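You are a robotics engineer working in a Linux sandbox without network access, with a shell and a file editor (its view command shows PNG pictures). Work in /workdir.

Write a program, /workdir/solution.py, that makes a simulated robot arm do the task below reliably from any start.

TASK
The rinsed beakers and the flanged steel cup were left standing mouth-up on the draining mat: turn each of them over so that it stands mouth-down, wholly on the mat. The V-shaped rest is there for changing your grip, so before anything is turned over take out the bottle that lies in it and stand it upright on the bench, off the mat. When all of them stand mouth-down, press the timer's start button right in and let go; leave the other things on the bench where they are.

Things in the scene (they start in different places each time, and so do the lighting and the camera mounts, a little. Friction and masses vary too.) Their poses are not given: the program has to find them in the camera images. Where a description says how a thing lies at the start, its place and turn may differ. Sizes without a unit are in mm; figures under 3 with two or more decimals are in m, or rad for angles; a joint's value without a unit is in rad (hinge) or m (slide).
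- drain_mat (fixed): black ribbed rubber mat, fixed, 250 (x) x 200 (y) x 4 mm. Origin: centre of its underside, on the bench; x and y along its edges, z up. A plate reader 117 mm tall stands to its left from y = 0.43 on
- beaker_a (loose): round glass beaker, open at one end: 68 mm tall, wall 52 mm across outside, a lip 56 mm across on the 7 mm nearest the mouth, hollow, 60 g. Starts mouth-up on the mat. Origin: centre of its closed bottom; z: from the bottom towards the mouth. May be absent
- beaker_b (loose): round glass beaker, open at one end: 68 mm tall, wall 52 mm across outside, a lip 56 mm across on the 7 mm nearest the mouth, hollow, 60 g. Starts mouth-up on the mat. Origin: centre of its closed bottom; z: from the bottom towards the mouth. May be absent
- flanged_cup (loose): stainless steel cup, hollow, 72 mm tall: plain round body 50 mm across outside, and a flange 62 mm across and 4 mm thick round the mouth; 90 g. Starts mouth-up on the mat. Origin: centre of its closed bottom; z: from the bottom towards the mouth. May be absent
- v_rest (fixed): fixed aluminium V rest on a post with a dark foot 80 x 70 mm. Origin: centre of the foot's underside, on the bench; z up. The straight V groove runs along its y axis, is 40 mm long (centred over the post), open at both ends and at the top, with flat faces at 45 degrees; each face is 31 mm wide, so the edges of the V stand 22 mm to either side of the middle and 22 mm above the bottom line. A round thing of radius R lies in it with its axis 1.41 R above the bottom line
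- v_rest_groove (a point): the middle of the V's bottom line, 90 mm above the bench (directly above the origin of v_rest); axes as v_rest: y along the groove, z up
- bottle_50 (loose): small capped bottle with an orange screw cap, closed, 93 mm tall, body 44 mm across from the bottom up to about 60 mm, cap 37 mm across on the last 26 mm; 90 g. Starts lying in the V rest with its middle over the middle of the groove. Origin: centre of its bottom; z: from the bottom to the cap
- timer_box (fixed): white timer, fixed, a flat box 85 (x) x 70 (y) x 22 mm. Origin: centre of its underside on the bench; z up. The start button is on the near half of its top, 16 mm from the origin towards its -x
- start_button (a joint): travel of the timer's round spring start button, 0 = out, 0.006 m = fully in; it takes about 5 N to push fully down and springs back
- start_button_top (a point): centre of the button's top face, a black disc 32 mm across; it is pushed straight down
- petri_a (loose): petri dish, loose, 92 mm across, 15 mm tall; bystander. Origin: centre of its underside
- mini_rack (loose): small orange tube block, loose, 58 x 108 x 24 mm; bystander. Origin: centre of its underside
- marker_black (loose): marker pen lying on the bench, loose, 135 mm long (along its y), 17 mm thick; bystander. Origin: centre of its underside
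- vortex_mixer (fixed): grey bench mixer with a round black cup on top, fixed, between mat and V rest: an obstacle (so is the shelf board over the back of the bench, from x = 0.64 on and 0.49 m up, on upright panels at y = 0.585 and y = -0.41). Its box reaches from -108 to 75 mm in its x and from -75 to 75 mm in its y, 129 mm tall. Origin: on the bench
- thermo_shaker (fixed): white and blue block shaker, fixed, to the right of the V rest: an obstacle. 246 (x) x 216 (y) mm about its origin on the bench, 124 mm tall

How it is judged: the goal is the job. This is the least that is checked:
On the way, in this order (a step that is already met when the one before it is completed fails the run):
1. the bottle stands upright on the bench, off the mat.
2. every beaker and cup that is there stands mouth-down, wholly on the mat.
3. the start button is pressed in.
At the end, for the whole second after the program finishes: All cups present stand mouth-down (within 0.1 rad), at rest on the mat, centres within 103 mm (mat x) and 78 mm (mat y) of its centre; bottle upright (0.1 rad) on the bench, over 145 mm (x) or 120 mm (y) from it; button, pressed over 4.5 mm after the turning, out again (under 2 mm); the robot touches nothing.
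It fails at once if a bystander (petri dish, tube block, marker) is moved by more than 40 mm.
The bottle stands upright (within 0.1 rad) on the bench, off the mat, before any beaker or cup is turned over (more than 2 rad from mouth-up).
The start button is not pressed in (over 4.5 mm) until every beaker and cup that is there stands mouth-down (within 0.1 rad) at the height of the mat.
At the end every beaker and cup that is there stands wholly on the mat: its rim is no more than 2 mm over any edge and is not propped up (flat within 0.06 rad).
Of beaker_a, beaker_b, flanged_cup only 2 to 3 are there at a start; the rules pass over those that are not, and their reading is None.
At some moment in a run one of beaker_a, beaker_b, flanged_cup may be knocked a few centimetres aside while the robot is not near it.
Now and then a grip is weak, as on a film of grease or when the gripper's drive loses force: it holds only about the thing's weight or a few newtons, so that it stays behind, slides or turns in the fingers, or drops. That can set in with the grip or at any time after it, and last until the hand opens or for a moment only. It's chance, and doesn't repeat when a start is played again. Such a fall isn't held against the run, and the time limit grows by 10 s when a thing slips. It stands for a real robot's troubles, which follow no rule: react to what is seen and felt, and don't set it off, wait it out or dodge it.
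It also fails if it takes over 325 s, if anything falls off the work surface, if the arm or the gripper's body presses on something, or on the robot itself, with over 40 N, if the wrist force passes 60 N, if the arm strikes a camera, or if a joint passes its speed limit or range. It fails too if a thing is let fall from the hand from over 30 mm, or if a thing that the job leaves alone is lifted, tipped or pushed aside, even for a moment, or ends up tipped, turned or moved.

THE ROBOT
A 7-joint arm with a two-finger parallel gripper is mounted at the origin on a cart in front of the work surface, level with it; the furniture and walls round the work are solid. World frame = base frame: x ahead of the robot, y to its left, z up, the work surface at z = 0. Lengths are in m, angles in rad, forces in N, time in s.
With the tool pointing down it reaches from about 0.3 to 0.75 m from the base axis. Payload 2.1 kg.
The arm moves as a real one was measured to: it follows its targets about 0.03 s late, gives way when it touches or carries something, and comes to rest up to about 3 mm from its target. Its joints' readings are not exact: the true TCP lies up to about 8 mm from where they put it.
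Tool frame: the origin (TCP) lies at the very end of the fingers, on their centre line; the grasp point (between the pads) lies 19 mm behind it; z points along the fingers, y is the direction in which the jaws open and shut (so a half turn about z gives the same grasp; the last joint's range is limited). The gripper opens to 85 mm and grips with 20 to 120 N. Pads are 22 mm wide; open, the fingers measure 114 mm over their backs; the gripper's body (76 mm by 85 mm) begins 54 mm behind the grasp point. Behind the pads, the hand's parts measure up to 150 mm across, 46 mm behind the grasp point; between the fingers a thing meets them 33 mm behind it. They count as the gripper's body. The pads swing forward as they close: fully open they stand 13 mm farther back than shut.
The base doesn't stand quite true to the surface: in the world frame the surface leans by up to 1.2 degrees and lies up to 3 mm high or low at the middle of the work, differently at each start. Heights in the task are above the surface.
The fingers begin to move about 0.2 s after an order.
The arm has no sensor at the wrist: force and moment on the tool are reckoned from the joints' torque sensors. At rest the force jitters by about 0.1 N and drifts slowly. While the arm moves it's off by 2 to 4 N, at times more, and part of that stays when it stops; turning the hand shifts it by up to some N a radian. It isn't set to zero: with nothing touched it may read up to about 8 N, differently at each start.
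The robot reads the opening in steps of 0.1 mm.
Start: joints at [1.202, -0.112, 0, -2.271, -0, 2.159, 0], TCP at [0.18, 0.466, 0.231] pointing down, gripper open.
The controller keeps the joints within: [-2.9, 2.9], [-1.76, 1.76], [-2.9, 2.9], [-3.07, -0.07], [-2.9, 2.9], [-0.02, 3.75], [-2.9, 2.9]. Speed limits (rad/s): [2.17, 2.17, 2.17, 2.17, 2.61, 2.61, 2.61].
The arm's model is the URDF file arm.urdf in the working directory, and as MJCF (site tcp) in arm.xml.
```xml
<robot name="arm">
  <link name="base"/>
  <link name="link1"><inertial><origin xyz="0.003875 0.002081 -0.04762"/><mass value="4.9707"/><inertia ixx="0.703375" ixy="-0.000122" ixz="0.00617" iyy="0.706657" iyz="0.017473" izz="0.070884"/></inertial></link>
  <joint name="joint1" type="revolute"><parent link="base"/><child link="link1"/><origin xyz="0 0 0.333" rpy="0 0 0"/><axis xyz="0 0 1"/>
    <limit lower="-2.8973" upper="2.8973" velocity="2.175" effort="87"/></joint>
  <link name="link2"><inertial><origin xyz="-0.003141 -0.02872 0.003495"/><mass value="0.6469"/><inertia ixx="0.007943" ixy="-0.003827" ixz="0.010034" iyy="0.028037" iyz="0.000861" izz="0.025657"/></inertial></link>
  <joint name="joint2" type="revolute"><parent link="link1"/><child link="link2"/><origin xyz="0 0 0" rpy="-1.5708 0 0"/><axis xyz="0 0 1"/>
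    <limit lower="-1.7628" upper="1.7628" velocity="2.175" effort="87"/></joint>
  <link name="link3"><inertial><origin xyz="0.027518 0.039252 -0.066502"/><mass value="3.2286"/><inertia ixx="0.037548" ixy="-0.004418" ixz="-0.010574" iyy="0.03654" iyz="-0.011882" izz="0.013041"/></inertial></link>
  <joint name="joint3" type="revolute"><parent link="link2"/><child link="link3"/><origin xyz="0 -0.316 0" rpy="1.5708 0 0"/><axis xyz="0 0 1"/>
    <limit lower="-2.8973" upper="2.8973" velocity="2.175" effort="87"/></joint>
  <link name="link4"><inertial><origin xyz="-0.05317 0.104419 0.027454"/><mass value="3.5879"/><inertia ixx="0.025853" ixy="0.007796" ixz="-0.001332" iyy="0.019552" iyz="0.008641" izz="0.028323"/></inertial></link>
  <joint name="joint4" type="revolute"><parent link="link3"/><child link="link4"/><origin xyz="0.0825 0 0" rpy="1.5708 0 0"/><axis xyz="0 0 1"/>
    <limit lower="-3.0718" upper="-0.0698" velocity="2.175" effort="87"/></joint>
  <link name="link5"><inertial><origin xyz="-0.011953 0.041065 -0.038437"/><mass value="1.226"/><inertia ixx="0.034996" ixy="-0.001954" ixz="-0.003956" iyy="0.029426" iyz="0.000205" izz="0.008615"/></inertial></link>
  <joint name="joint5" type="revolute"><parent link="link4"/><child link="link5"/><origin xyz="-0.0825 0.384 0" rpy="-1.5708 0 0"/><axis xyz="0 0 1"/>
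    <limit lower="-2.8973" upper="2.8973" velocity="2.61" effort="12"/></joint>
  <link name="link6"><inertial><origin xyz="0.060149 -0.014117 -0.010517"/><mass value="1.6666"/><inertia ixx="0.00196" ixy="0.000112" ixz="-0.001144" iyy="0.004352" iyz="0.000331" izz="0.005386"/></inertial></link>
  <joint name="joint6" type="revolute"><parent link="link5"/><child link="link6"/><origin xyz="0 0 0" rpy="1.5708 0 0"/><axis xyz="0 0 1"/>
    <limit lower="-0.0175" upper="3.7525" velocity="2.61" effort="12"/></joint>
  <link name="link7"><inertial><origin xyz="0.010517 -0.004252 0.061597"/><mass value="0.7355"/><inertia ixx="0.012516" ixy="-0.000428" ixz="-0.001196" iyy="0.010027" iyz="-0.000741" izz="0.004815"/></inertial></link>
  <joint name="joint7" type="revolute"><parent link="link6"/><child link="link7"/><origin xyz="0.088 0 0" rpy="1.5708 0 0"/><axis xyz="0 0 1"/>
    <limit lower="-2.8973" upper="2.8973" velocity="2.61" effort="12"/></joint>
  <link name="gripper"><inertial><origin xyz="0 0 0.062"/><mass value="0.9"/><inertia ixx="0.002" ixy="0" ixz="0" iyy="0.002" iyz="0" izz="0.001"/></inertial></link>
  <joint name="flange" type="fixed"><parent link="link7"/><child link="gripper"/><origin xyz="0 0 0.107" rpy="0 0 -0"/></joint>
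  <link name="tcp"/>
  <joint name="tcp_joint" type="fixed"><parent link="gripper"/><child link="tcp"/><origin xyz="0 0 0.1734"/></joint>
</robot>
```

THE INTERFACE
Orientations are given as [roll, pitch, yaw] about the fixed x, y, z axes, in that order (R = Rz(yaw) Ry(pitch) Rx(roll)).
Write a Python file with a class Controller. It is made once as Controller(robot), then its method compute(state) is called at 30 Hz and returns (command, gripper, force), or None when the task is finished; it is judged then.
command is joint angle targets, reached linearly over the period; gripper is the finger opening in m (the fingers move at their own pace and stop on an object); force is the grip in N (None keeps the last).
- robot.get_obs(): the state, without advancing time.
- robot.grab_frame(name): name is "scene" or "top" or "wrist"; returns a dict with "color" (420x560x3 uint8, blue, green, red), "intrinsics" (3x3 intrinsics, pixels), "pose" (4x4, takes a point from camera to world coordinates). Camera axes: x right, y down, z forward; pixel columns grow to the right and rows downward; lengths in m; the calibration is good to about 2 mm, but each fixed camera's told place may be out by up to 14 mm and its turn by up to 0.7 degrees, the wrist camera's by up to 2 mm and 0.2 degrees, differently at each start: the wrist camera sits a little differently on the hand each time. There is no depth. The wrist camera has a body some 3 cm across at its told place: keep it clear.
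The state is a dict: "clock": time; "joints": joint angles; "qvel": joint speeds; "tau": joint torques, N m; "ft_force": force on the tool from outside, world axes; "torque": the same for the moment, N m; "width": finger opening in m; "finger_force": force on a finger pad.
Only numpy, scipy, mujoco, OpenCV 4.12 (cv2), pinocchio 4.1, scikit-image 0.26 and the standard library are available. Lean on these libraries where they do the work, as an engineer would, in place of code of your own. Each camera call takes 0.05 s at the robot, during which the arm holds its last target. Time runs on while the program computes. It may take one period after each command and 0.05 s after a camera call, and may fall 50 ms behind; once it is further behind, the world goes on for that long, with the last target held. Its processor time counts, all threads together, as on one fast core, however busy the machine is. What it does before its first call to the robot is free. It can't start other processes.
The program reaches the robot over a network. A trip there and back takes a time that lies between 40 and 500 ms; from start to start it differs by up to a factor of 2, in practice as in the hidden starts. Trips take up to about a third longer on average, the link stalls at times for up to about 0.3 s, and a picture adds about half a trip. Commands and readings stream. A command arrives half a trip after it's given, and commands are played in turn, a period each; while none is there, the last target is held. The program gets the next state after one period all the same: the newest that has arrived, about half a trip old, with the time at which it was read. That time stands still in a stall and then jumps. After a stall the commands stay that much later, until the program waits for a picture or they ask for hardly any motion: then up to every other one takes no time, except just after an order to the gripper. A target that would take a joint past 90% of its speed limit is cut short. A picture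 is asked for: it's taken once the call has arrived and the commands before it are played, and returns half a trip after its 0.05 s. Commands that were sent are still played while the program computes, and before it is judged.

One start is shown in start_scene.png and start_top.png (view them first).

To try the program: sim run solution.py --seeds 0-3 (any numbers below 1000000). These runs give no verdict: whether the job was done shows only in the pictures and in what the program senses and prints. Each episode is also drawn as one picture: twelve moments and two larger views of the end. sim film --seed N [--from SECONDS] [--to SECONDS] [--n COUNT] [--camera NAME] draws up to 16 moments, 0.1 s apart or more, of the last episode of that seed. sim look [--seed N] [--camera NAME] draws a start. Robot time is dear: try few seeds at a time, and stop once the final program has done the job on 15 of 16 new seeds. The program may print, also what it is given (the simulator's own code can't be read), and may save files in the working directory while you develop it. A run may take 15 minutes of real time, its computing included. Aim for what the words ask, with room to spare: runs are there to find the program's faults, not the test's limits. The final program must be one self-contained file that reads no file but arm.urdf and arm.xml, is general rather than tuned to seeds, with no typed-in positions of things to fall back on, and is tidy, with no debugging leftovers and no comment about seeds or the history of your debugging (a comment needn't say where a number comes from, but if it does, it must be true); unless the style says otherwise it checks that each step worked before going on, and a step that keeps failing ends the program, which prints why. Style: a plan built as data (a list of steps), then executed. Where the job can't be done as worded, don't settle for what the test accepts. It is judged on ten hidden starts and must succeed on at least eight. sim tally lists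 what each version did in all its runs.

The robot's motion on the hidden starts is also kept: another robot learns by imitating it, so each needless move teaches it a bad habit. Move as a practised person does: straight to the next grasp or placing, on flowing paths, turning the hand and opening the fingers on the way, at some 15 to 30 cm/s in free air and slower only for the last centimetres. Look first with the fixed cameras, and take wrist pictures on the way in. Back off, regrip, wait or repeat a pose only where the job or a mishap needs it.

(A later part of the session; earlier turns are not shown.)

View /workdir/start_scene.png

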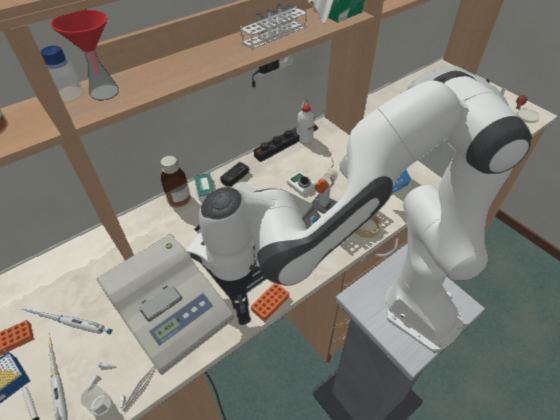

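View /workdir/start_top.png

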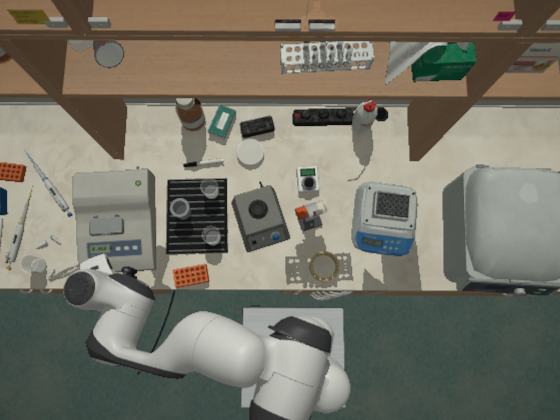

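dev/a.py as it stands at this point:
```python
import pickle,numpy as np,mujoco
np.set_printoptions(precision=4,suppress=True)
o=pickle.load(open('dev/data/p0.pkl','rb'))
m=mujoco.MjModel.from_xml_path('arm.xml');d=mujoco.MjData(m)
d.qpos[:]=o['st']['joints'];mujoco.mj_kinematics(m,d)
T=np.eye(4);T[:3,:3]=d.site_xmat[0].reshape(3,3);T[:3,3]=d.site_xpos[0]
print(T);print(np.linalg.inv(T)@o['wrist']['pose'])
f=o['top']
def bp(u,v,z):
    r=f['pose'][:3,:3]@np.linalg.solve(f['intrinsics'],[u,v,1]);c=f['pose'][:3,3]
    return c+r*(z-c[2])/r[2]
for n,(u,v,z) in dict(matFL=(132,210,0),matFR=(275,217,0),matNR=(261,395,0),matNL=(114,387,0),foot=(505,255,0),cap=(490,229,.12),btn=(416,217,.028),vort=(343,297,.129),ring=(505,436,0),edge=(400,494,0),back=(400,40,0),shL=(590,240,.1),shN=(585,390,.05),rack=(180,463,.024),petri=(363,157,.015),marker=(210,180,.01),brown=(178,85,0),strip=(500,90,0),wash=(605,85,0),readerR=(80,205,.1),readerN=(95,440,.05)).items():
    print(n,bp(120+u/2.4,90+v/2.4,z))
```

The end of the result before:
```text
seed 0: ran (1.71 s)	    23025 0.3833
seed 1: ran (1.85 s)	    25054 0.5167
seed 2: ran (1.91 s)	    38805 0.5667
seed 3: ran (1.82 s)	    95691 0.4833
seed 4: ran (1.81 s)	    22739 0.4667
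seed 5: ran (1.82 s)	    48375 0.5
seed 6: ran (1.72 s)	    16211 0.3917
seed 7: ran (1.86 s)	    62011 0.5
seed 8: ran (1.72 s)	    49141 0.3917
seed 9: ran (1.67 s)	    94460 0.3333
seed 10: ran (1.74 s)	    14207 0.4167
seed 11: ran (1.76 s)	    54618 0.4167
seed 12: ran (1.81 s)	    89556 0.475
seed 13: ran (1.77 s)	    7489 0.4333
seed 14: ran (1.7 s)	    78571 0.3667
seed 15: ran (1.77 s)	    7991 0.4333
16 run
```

```bash
cd /workdir; i=0; for k in 23025 25054 38805 95691 22739 48375 16211 62011 49141 94460 14207 54618 89556 7489 78571 7991; do mv dev/data/first_$k.pkl dev/data/f$i.pkl; i=$((i+1)); done
cat > dev/a.py <<'E'
import pickle,numpy as np,cv2
def ortho(f,z,s=.0018):
    xs=np.arange(.72,.2,-s);ys=np.arange(.48,-.46,-s)
    X,Y=np.meshgrid(xs,ys,indexing='ij');P=np.stack([X,Y,X*0+z],-1)
    c=(P-f['pose'][:3,3])@f['pose'][:3,:3];uv=c@f['intrinsics'].T;uv=(uv[...,:2]/uv[...,2:]).astype('f')
    im=cv2.remap(f['color'],uv[...,0],uv[...,1],cv2.INTER_CUBIC)
    for x in np.arange(.2,.72,.1):
        for y in np.arange(-.4,.48,.1): cv2.circle(im,(int((.48-y)/s),int((.72-x)/s)),1,(0,0,255),-1)
    return im
fs=[pickle.load(open(f'dev/data/f{i}.pkl','rb')) for i in range(16)]
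for f in fs: print(np.round(f['top']['pose'][:3,3],3),np.round(f['top']['intrinsics'][[0,0,1],[0,2,2]],1),np.round(f['wrist']['intrinsics'][[0,0,1],[0,2,2]],1),np.round(f['wrist']['pose'][:3,3],4))
c=[ortho(f['top'],0) for f in fs]
cv2.imwrite('/tmp/a.png',np.vstack([np.hstack(c[i:i+3]) for i in range(1,16,3)]))
E
python3 dev/a.py
```

View /tmp/a.png

```text
[0.152 0.069 1.594] [496.9 271.8 208.9] [428.6 273.6 210.1] [0.1499 0.3971 0.3733]
[0.167 0.08  1.585] [496.9 271.8 208.9] [428.6 273.6 210.1] [0.1499 0.3971 0.3733]
[0.129 0.045 1.616] [496.9 271.8 208.9] [428.6 273.6 210.1] [0.1499 0.3971 0.3733]
[0.117 0.058 1.602] [496.9 271.8 208.9] [428.6 273.6 210.1] [0.1499 0.3971 0.3733]
[0.163 0.081 1.58 ] [496.9 271.8 208.9] [428.6 273.6 210.1] [0.1499 0.3971 0.3733]
[0.122 0.047 1.605] [496.9 271.8 208.9] [428.6 273.6 210.1] [0.1499 0.3971 0.3733]
[0.149 0.052 1.619] [496.9 271.8 208.9] [428.6 273.6 210.1] [0.1499 0.3971 0.3733]
[0.125 0.058 1.577] [496.9 271.8 208.9] [428.6 273.6 210.1] [0.1499 0.3971 0.3733]
[0.132 0.08  1.607] [496.9 271.8 208.9] [428.6 273.6 210.1] [0.1499 0.3971 0.3733]
[0.146 0.086 1.611] [496.9 271.8 208.9] [428.6 273.6 210.1] [0.1499 0.3971 0.3733]
[0.157 0.054 1.618] [496.9 271.8 208.9] [428.6 273.6 210.1] [0.1499 0.3971 0.3733]
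[0.106 0.083 1.576] [496.9 271.8 208.9] [428.6 273.6 210.1] [0.1499 0.3971 0.3733]
[0.101 0.083 1.607] [496.9 271.8 208.9] [428.6 273.6 210.1] [0.1499 0.3971 0.3733]
[0.164 0.055 1.597] [496.9 271.8 208.9] [428.6 273.6 210.1] [0.1499 0.3971 0.3733]
[0.106 0.089 1.579] [496.9 271.8 208.9] [428.6 273.6 210.1] [0.1499 0.3971 0.3733]
[0.124 0.034 1.579] [496.9 271.8 208.9] [428.6 273.6 210.1] [0.1499 0.3971 0.3733]
```

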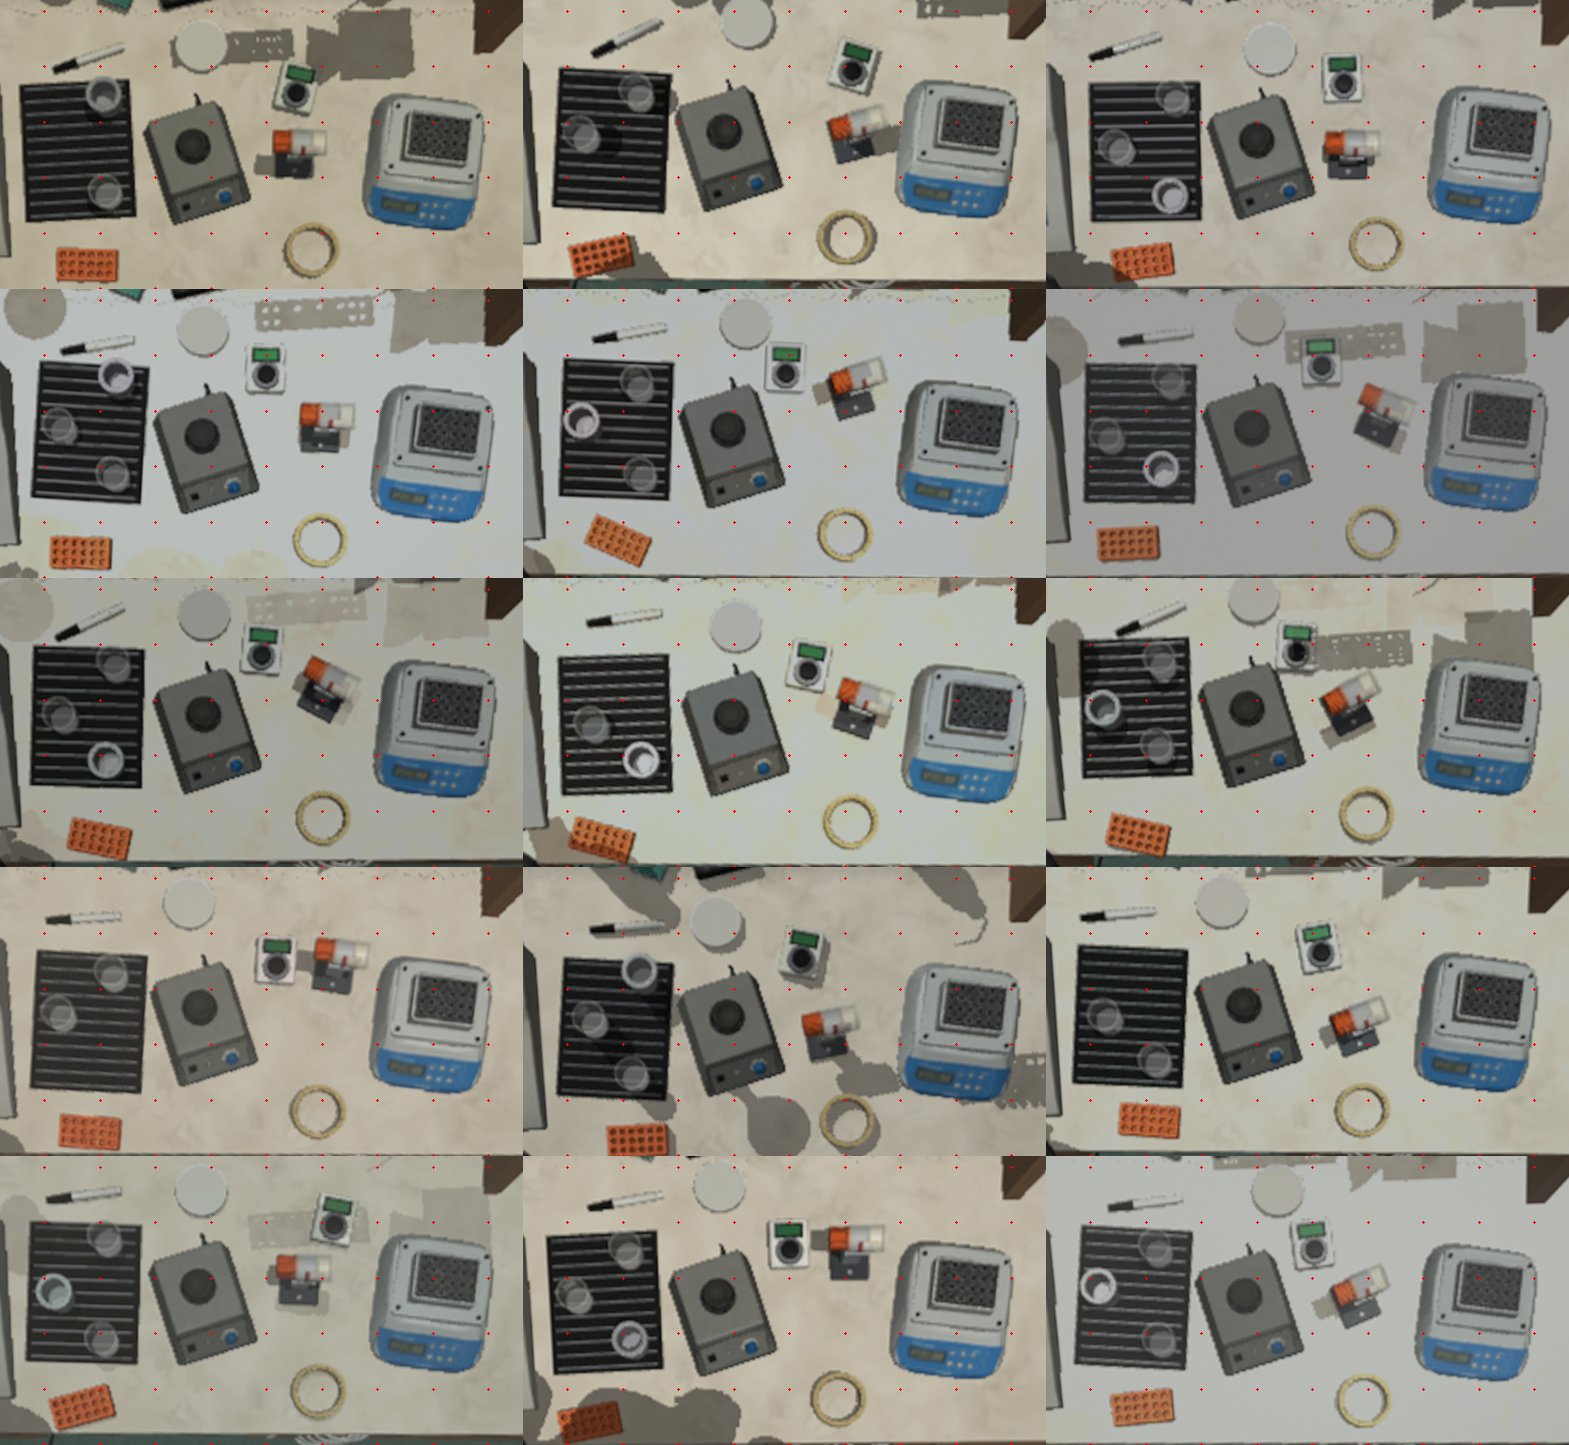

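```bash
cd /workdir; python3 -c "
import pickle,cv2,numpy as np
o,l=pickle.load(open('dev/data/p1_17921.pkl','rb'))
def cr(i,x,y,w=130,h=160): return cv2.resize(o[i][1]['color'][y:y+h,x:x+w],None,fx=4,fy=4,interpolation=cv2.INTER_CUBIC)
a=np.hstack([cr(2,200,160),cr(3,325,35),cr(3,48,25)])
b=np.hstack([cr(6,120,50),cr(5,140,235),cr(4,150,215)])
cv2.imwrite('/tmp/a.png',np.vstack([a,b]))
fs=[pickle.load(open(f'dev/data/f{i}.pkl','rb')) for i in range(16)]
cv2.imwrite('/tmp/b.png',np.vstack([np.hstack([cv2.resize(f['wrist']['color'][275:335,x:x+60],None,fx=3,fy=3) for f in fs[k:k+8]]) for k in (0,8) for x in (95,380)]))
print(o[2][1]['color'][50:54,450:460,1],o[2][1]['color'][300:304,240:250,1])
"
```

View /tmp/a.png

View /tmp/b.png

```text
[[205 206 206 207 207 110  85  82  79  79]
 [206 206 206 207 208 165  92  82  86  80]
 [207 207 207 207 208 208 102  83  82  79]
 [206 208 208 208 207 207 105  81  78  83]] [[172 171 171  75  47  47  48  46  50  44]
 [173 172 172  66  50  53  45  41  43  45]
 [172 171 172  60  51  51  53  45  40  49]
 [173 171 173  59  48  50  45  49  48  47]]
```

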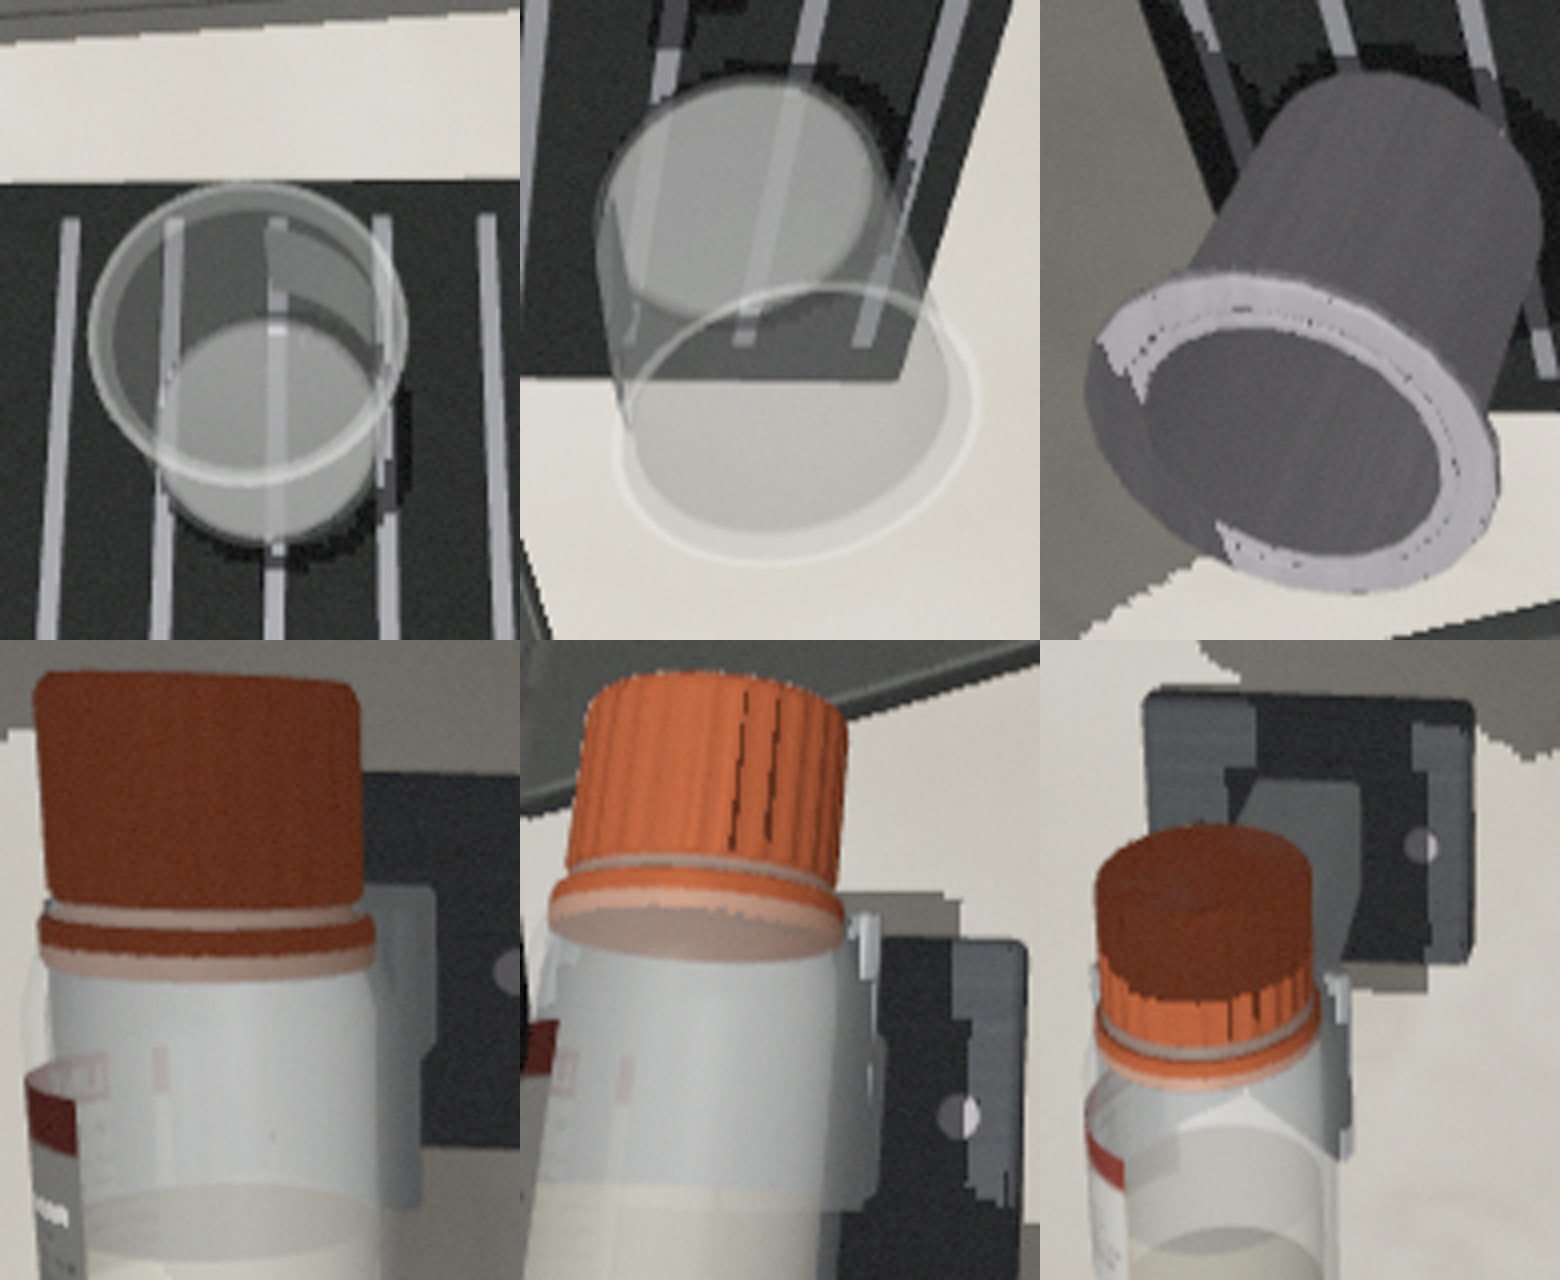

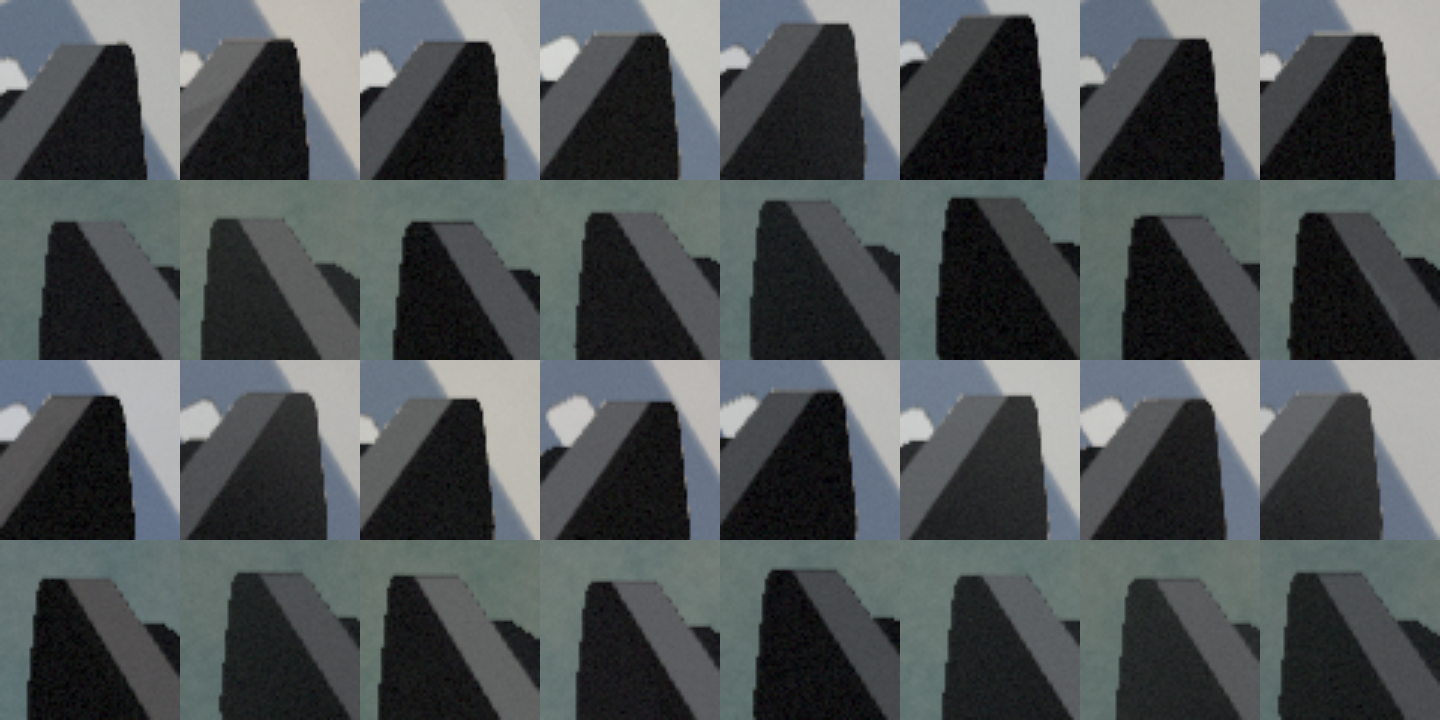

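```bash
cd /workdir; cat > dev/p1_base.py <<'E'
"""Turns the cups on the draining mat mouth-down by way of the V rest, then starts the timer.

Things are first found in the top camera's picture, and then located by fitting their known
outlines to a wrist picture taken on the way in. The job is a list of steps (Controller.make_plan);
each step is carried out, checked, and repeated from what is seen if it did not work.
Lengths are in m, angles in rad, forces in N, times in s.
"""
import itertools
import xml.etree.ElementTree as ElementTree
from dataclasses import dataclass, field

import cv2
import mujoco
import numpy as np
from scipy import ndimage
from scipy.interpolate import BSpline
from scipy.spatial.transform import Rotation

cv2.setNumThreads(1)

PERIOD = 1 / 30
MM = 1e-3
DEG = np.pi / 180
UP = np.array([0.0, 0.0, 1.0])


class StepFailed(Exception):
    """A step did not work; the message says why."""


# ---------------------------------------------------------------------------------------------
# Poses (4 x 4 matrices)
# ---------------------------------------------------------------------------------------------

def unit(v):
    return v / np.maximum(np.linalg.norm(v, axis=-1, keepdims=True), 1e-9)


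def heading(azimuth):
    return np.array([np.cos(azimuth), np.sin(azimuth), 0.0])


def azimuth_of(v):
    return np.arctan2(v[1], v[0])


def angle_between(a, b):
    return np.arccos(np.clip(unit(a) @ unit(b), -1, 1))


def make_pose(position=(0, 0, 0), turn=(0, 0, 0)):
    pose = np.eye(4)
    pose[:3, :3] = cv2.Rodrigues(np.array(turn, float))[0]
    pose[:3, 3] = position
    return pose


def pose_from_axes(position, z, y):
    """The pose with the given z axis whose y axis is as near to y as can be."""
    x = unit(np.cross(y, z))
    pose = np.eye(4)
    pose[:3] = np.column_stack([x, np.cross(unit(z), x), unit(z), position])
    return pose


def shifted(pose, offset):
    moved = pose.copy()
    moved[:3, 3] += offset
    return moved


def apply(pose, points):
    return np.asarray(points) @ pose[:3, :3].T + pose[:3, 3]


def turn_of(matrix):
    return cv2.Rodrigues(np.ascontiguousarray(matrix[:3, :3]))[0].ravel()

E
cat > dev/p2_fit.py <<'E'

# ---------------------------------------------------------------------------------------------
# Outline models, and fitting them to a picture
# ---------------------------------------------------------------------------------------------

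class RoundOutline:
    """The edges of a round thing whose origin is the middle of its axis.

    rings: (height, radius, shown), heights counted from the bottom. `shown` is "all" for a ring
    that is always seen whole, "side" for one seen only on the camera's side, "top" or "bottom" for
    one whose far half shows only when that end faces the camera, and "face" for one inside the
    top face. walls: (from height, to height, radius) of cylinders whose silhouettes are seen.
    """

    def __init__(self, length, rings, walls, per_ring=28, wall_step=4 * MM):
        angles = (np.arange(per_ring) + 0.5) * 2 * np.pi / per_ring
        rows = [(h * MM, r * MM, a, 0) for h, r, _ in rings for a in angles]
        shown = [s for _, _, s in rings for _ in angles]
        for low, high, r in walls:
            for h, side in itertools.product(np.arange(low * MM, high * MM, wall_step), (-1, 1)):
                rows.append((h, r * MM, 0, side))
                shown.append("all")
        height, self.radius, self.angle, self.side = np.array(rows, np.float32).T
        self.height = height - np.float32(length / 2)
        self.shown = {name: np.array(shown) == name for name in ("all", "top", "bottom", "face")}

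    def edges(self, poses, eye):
        """Points, tangents and visibility for each of the poses, seen from eye."""
        centre, axis = poses[:, None, :3, 3], poses[:, None, :3, 2]
        along = ((eye - centre) * axis).sum(-1)
        across = eye - centre - along[..., None] * axis
        near = unit(across)
        sideways = np.cross(axis, near)
        limb = np.minimum(self.radius / (np.linalg.norm(across, axis=-1) + 1e-6), 1)
        wall = self.side != 0
        cos = np.where(wall, limb, np.cos(self.angle))
        sin = np.where(wall, self.side * np.sqrt(1 - limb ** 2), np.sin(self.angle))
        basis = np.concatenate([near, sideways, axis], 1)
        height = np.broadcast_to(self.height, cos.shape)
        points = centre + np.stack([self.radius * cos, self.radius * sin, height], -1) @ basis
        tangents = np.stack([-sin * ~wall, cos * ~wall, np.broadcast_to(wall, cos.shape)], -1) @ basis
        above = along > self.height
        seen = (self.shown["all"] | (self.shown["bottom"] & ~above)
                | np.where(self.shown["face"], above, (cos > limb) | (self.shown["top"] & above)))
        return points, tangents, seen


class StraightOutline:
    """Straight edges (start, end, normal, normal) in mm, each seen when one of the two faces that
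    meet in it is turned to the camera."""

    def __init__(self, lines, step=4):
        rows = []
        for start, end, *normals in (np.array(line, float) for line in lines):
            count = max(2, round(np.linalg.norm(end - start) / step))
            rows += [((start + (end - start) * (i + 0.5) / count) * MM, unit(end - start), *normals)
                     for i in range(count)]
        self.points, self.tangents, *self.normals = np.array(rows, np.float32).transpose(1, 0, 2)

    def edges(self, poses, eye):
        turns = poses[:, :3, :3].transpose(0, 2, 1)
        local_eye = (eye - poses[:, None, :3, 3]) @ poses[:, :3, :3]
        facing = [((local_eye - self.points) * n).sum(-1) > 0 for n in self.normals]
        return self.points @ turns + poses[:, None, :3, 3], self.tangents @ turns, facing[0] | facing[1]


class JoinedOutline:
    """Several outlines, each at its own pose, that move as one."""

    def __init__(self, *parts):
        self.parts = [(outline, pose.astype(np.float32)) for outline, pose in parts]

    def edges(self, poses, eye):
        found = [outline.edges(poses @ pose, eye) for outline, pose in self.parts]
        return tuple(np.concatenate(arrays, 1) for arrays in zip(*found))


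def slab_lines(length, width, low, high, corner=0):
    """The top and bottom edges of an upright box, without its rounded corners."""
    lines = []
    for normal, reach, span in (((1, 0), length, width), ((-1, 0), length, width),
                                ((0, 1), width, length), ((0, -1), width, length)):
        out = np.array([*normal, 0.0])
        run = np.cross(UP, out) * (span / 2 - corner)
        for height, face in ((high, UP), (low, out)):
            middle = out * reach / 2 + UP * height
            lines.append((middle - run, middle + run, out, face))
    return lines


@dataclass
class Fit:
    pose: np.ndarray
    score: float    # share of the outline that lies on an edge of the picture


class View:
    """One camera picture, with its edges."""

    FAINT = 1.6     # grey levels a pixel at which a slope counts as half an edge

    def __init__(self, frame):
        self.color = frame["color"]
        self.pose = np.array(frame["pose"], float)
        self.intrinsics = np.array(frame["intrinsics"], float)
        self.eye = self.pose[:3, 3].astype(np.float32)
        self.matrix = (self.intrinsics @ self.pose[:3, :3].T).astype(np.float32)
        # Squaring the values makes the noise alike in dark and bright parts.
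        linear = self.color.astype(np.float32) ** 2 / 255
        dx = cv2.Sobel(linear, -1, 1, 0, scale=1 / 8)
        dy = cv2.Sobel(linear, -1, 0, 1, scale=1 / 8)
        mean = np.full((1, 3), 1 / 3, np.float32)
        xx, yy, xy = (cv2.transform(a * b, mean) for a, b in ((dx, dx), (dy, dy), (dx, dy)))
        self.tensor = cv2.merge([xx - yy, 2 * xy, xx + yy])
        # Edge direction as a doubled angle, of length near 1 on any clear edge.
        self.direction = self.tensor[..., :2] / (self.tensor[..., 2:] + self.FAINT ** 2)
        self.open = np.zeros(self.color.shape[:2], np.uint8)
        self.open[2:-2, 2:-2] = 1

    def project(self, points):
        image = (points - self.eye) @ self.matrix.T
        return image[..., :2] / np.maximum(image[..., 2:], 1e-3)

    def on_plane(self, pixel, height):
        """The point at the given height that is seen at the pixel."""
        ray = np.linalg.solve(self.matrix, [*pixel, 1.0])
        return self.eye + ray * (height - self.eye[2]) / ray[2]

    def hide(self, points):
        """Leaves the convex hull of the points out of all fits."""
        hull = cv2.convexHull(np.clip(self.project(points), -3000, 3000).astype(np.int32))
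        cv2.fillConvexPoly(self.open, hull, 0)
        self.direction[self.open == 0] = 0

    def trace(self, outline, poses):
        """The outline in the picture: points, pixels, their index, normals, and which are seen."""
        points, tangents, seen = outline.edges(poses.astype(np.float32), self.eye)
        pixels = self.project(points)
        run = tangents @ self.matrix.T
        du, dv = (run[..., i] - pixels[..., i] * run[..., 2] for i in (0, 1))
        normals = np.stack([-dv, du], -1) / (np.hypot(du, dv)[..., None] + 1e-9)
        rows, columns = self.open.shape
        index = (np.clip(pixels[..., 1] + 0.5, 0, rows - 1).astype(int) * columns
                 + np.clip(pixels[..., 0] + 0.5, 0, columns - 1).astype(int))
        return points, pixels, index, normals, seen, seen & (self.open.ravel()[index] > 0)

    def scores(self, outline, poses, blur):
        """How well the outline lies along the picture's edges, for many poses at once."""
        direction = cv2.GaussianBlur(self.direction, (0, 0), blur).reshape(-1, 2)
        result = []
        for start in range(0, len(poses), 128):
            _, _, index, normals, facing, seen = self.trace(outline, poses[start:start + 128])
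            nx, ny, found = normals[..., 0], normals[..., 1], direction.take(index, axis=0)
            match = found[..., 0] * (nx * nx - ny * ny) + found[..., 1] * 2 * nx * ny
            result.append((match * seen).sum(1) / np.sqrt((seen.sum(1) + 10.0) * facing.sum(1)))
        return np.concatenate(result)

    def nearest_edges(self, pixels, normals, reach):
        """Distance along each normal to the best edge within reach, and that edge's quality."""
        steps = np.arange(-reach - 1, reach + 1.1, 0.5, dtype=np.float32)
        where = (pixels[:, None] + steps[:, None] * normals[:, None]).astype(np.float32)
        tensor = cv2.remap(self.tensor, where, None, cv2.INTER_CUBIC)
        nx, ny = normals[:, :1], normals[:, 1:]
        aligned = tensor[..., 0] * (nx * nx - ny * ny) + tensor[..., 1] * 2 * nx * ny
        quality = np.clip(aligned / (np.abs(tensor[..., 2]) + self.FAINT ** 2), 0, 1)[:, 1:-1] ** 3
        before, here, after = aligned[:, :-2], aligned[:, 1:-1], aligned[:, 2:]
        quality *= (here >= before) & (here > after)
        best = np.argmax(quality * np.exp(-(steps[1:-1] / reach) ** 2), 1)
        pick = np.arange(len(best)), best
        bend = np.minimum(before[pick] - 2 * here[pick] + after[pick], -1e-6)
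        return steps[best + 1] + np.clip(0.25 * (before[pick] - after[pick]) / bend, -0.5, 0.5), quality[pick]

    def refine(self, outline, pose, prior, spread, reaches=(5, 4, 3, 2, 2, 1.5)):
        """Pulls the pose onto the edges. spread: how far (3 shifts, 3 turns, in the prior's axes)
        it may be expected to lie from the prior."""
        axes = prior[:3, :3]
        stiffness = np.diag(1 / np.square(spread))
        score = 0.0
        for reach in reaches:
            points, pixels, _, normals, facing, seen = (a[0] for a in self.trace(outline, pose[None]))
            if seen.sum() < 12:
                return Fit(pose, 0.0)
            points, pixels, normals = points[seen], pixels[seen], normals[seen]
            miss, quality = self.nearest_edges(pixels, normals, reach)
            depth = (points - self.eye) @ self.matrix[2]
            slope = (normals @ self.matrix[:2]
                     - (normals * pixels).sum(1)[:, None] * self.matrix[2]) / depth[:, None]
            jacobian = np.hstack([slope @ axes, np.cross(points - pose[:3, 3], slope) @ axes])
            off = np.r_[(pose[:3, 3] - prior[:3, 3]) @ axes, turn_of(pose[:3, :3] @ axes.T) @ axes]
            step = np.zeros(6)
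            for _ in range(3):
                weight = 0.25 * quality / (1 + ((miss - jacobian @ step) / (0.4 * reach)) ** 2)
                weighted = jacobian.T * weight
                step = np.linalg.solve(weighted @ jacobian + stiffness, weighted @ miss - stiffness @ off)
            agreement = quality * np.exp(-((miss - jacobian @ step) / 1.2) ** 2)
            score = agreement.sum() / np.sqrt((seen.sum() + 10.0) * facing.sum())
            moved = make_pose(pose[:3, 3] + axes @ step[:3], axes @ step[3:])
            moved[:3, :3] = moved[:3, :3] @ pose[:3, :3]
            pose = moved
        return Fit(pose, float(score))

    def locate(self, outline, prior, spread, search=(), blur=2.0, tries=4):
        """The best fit near the prior. search: (dimension, range either way, step) to scan first."""
        ranges = [np.zeros(1)] * 6
        for dimension, span, step in search:
            ranges[dimension] = np.arange(-round(span / step), round(span / step) + 1) * step
        grid = np.stack(np.meshgrid(*ranges, indexing="ij"), -1)
        offsets = grid.reshape(-1, 6)
        poses = np.tile(np.eye(4), (len(offsets), 1, 1))
        poses[:, :3, :3] = Rotation.from_rotvec(offsets[:, 3:]).as_matrix()
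        poses[:, :3, 3] = offsets[:, :3]
        poses = prior @ poses
        scores = self.scores(outline, poses, blur).reshape(grid.shape[:-1])
        peaks = np.flatnonzero(scores >= ndimage.maximum_filter(scores, 3, mode="nearest"))
        best = peaks[np.argsort(-scores.ravel()[peaks])[:tries]]
        return max((self.refine(outline, poses[i], prior, spread) for i in best), key=lambda fit: fit.score)

E
cat > dev/util.py <<'E'
import pickle,cv2,numpy as np,time,sys
np.set_printoptions(precision=4,suppress=True,linewidth=150)
def draw(view,items,box=None,k=4,pad=25):
    allp=[]
    for o,p in items:
        pts,px,_,n,f,seen=[a[0] for a in view.trace(o,p[None])];allp.append((px[seen],n[seen]))
    if box is None:
        P=np.vstack([a for a,_ in allp]+[np.array([[280,210]])]*(sum(len(a) for a,_ in allp)==0));lo=np.maximum(P.min(0)-pad,0).astype(int);hi=np.minimum(P.max(0)+pad,[560,420]).astype(int)
    else: lo,hi=np.array(box[:2]),np.array(box[2:])
    im=cv2.resize(view.color[lo[1]:hi[1],lo[0]:hi[0]],None,fx=k,fy=k,interpolation=cv2.INTER_CUBIC)
    for j,(px,n) in enumerate(allp):
        for p in px: cv2.circle(im,tuple(((p-lo+.5)*k-.5).round().astype(int).tolist()),1,[(0,255,0),(0,0,255),(255,128,0),(255,0,255),(0,255,255)][j%5],-1)
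    return im
def sheet(ims,cols,size,path='/tmp/a.png',labels=None):
    out=[]
    for j,im in enumerate(ims):
        s=min(size[0]/im.shape[1],size[1]/im.shape[0]);im=cv2.resize(im,None,fx=s,fy=s,interpolation=cv2.INTER_AREA if s<1 else cv2.INTER_LINEAR)
        c=np.zeros((size[1],size[0],3),np.uint8);c[:im.shape[0],:im.shape[1]]=im[:size[1],:size[0]]
        if labels: cv2.putText(c,labels[j],(3,14),0,.45,(0,255,255),1)
        out.append(c)
    while len(out)%cols: out.append(out[0]*0)
    cv2.imwrite(path,np.vstack([np.hstack(out[i:i+cols]) for i in range(0,len(out),cols)]))
E
cat > dev/a.py <<'E'
exec(open('dev/p1_base.py').read()+open('dev/p2_fit.py').read()+open('dev/util.py').read())
o,l=pickle.load(open('dev/data/p1_17921.pkl','rb'))
t=time.process_time();V=[View(f) for n,f,s in o];print((time.process_time()-t)/len(o))
BE=RoundOutline(.068,[(67.3,28,'all'),(67.5,26.3,'all'),(2,24,'all')],[(4,60,26)])
ST=RoundOutline(.072,[(72,31,'top'),(72,22,'face'),(68,31,'bottom'),(0,25,'bottom')],[(2,66,25)])
BO=RoundOutline(.093,[(92.5,18,'top'),(72,18.5,'side'),(68,19.5,'side'),(1,21,'all')],[(73,92,18.5),(4,58,22)])
MAT=StraightOutline(slab_lines(250,200,0,4),8)
FOOT=StraightOutline(slab_lines(80,70,0,6,3))
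ims=[]
def go(i,ol,prior,sp,se,**k):
    t=time.process_time();f=V[i].locate(ol,prior,np.array(sp),se,**k)
    print(i,f.pose[:3,3]*1e3,np.degrees(turn_of(f.pose)).round(1),round(f.score,2),round(time.process_time()-t,3));ims.append(draw(V[i],[(ol,f.pose)]));return f
xy=[(0,.03,.003),(1,.03,.003)]
for i in (1,2): go(i,MAT,make_pose((.45,.305,0)),[.03,.03,.01,.02,.02,.1],xy+[(5,.04,.02)])
for i,p in((1,(.46,.36)),(2,(.46,.36)),(1,(.54,.25)),(3,(.54,.25))): go(i,BE,make_pose((*p,.038)),[.03,.03,.01,.02,.02,.01],xy)
for i in (1,3): go(i,ST,make_pose((.37,.26,.04)),[.03,.03,.01,.02,.02,.01],xy)
for i in (4,5,6): go(i,BO,make_pose((.45,-.07,.121),(-np.pi/2,0,0)),[.03,.01,.03,.02,.1,.01],[(0,.03,.003),(2,.03,.003),(1,.008,.008)])
for i in (4,6,8): go(i,FOOT,make_pose((.45,-.07,0)),[.03,.03,.01,.02,.02,.1],xy)
sheet(ims,4,(400,400))
E
OMP_NUM_THREADS=1 python3 dev/a.py
```

View /tmp/a.png

```text
0.011085221916666665
1 [456.6755 319.4855   1.8179] [ 0.8 -0.7  0.3] 0.8 0.119
2 [460.2022 310.7621   0.3138] [ 0.  -0.2  0.5] 0.5 0.117
1 [452.1435 360.3113  41.4532] [ 0.8 -0.5  0. ] 0.63 0.034
2 [454.6301 352.7467  38.7019] [ 0.4 -1.1 -0. ] 0.57 0.032
1 [541.3367 259.7346  39.3956] [ 0.4 -1.   0. ] 0.58 0.035
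3 [538.7024 260.1691  38.703 ] [ 0.5 -1.2  0. ] 0.63 0.033
1 [366.1694 264.7181  35.8032] [ 0.4 -0.9  0. ] 0.41 0.035
3 [363.6386 264.1722  34.9636] [ 0.9 -0.9  0. ] 0.58 0.036
4 [443.9742 -49.0922 121.087 ] [-89.    1.3  -1.4] 0.42 0.051
5 [441.3407 -59.5582 110.9735] [-90.   -0.2   0.2] 0.28 0.05
6 [440.455  -51.5255 113.7364] [-90.2   1.3  -1.3] 0.42 0.051
4 [447.7156 -48.3782   0.0955] [-0.2 -0.1 -0.7] 0.56 0.031
6 [446.8635 -51.3944   0.7689] [-0.   0.  -1.2] 0.53 0.033
8 [447.2485 -52.0844  -0.511 ] [ 0.2  0.2 -1.3] 0.48 0.035
```

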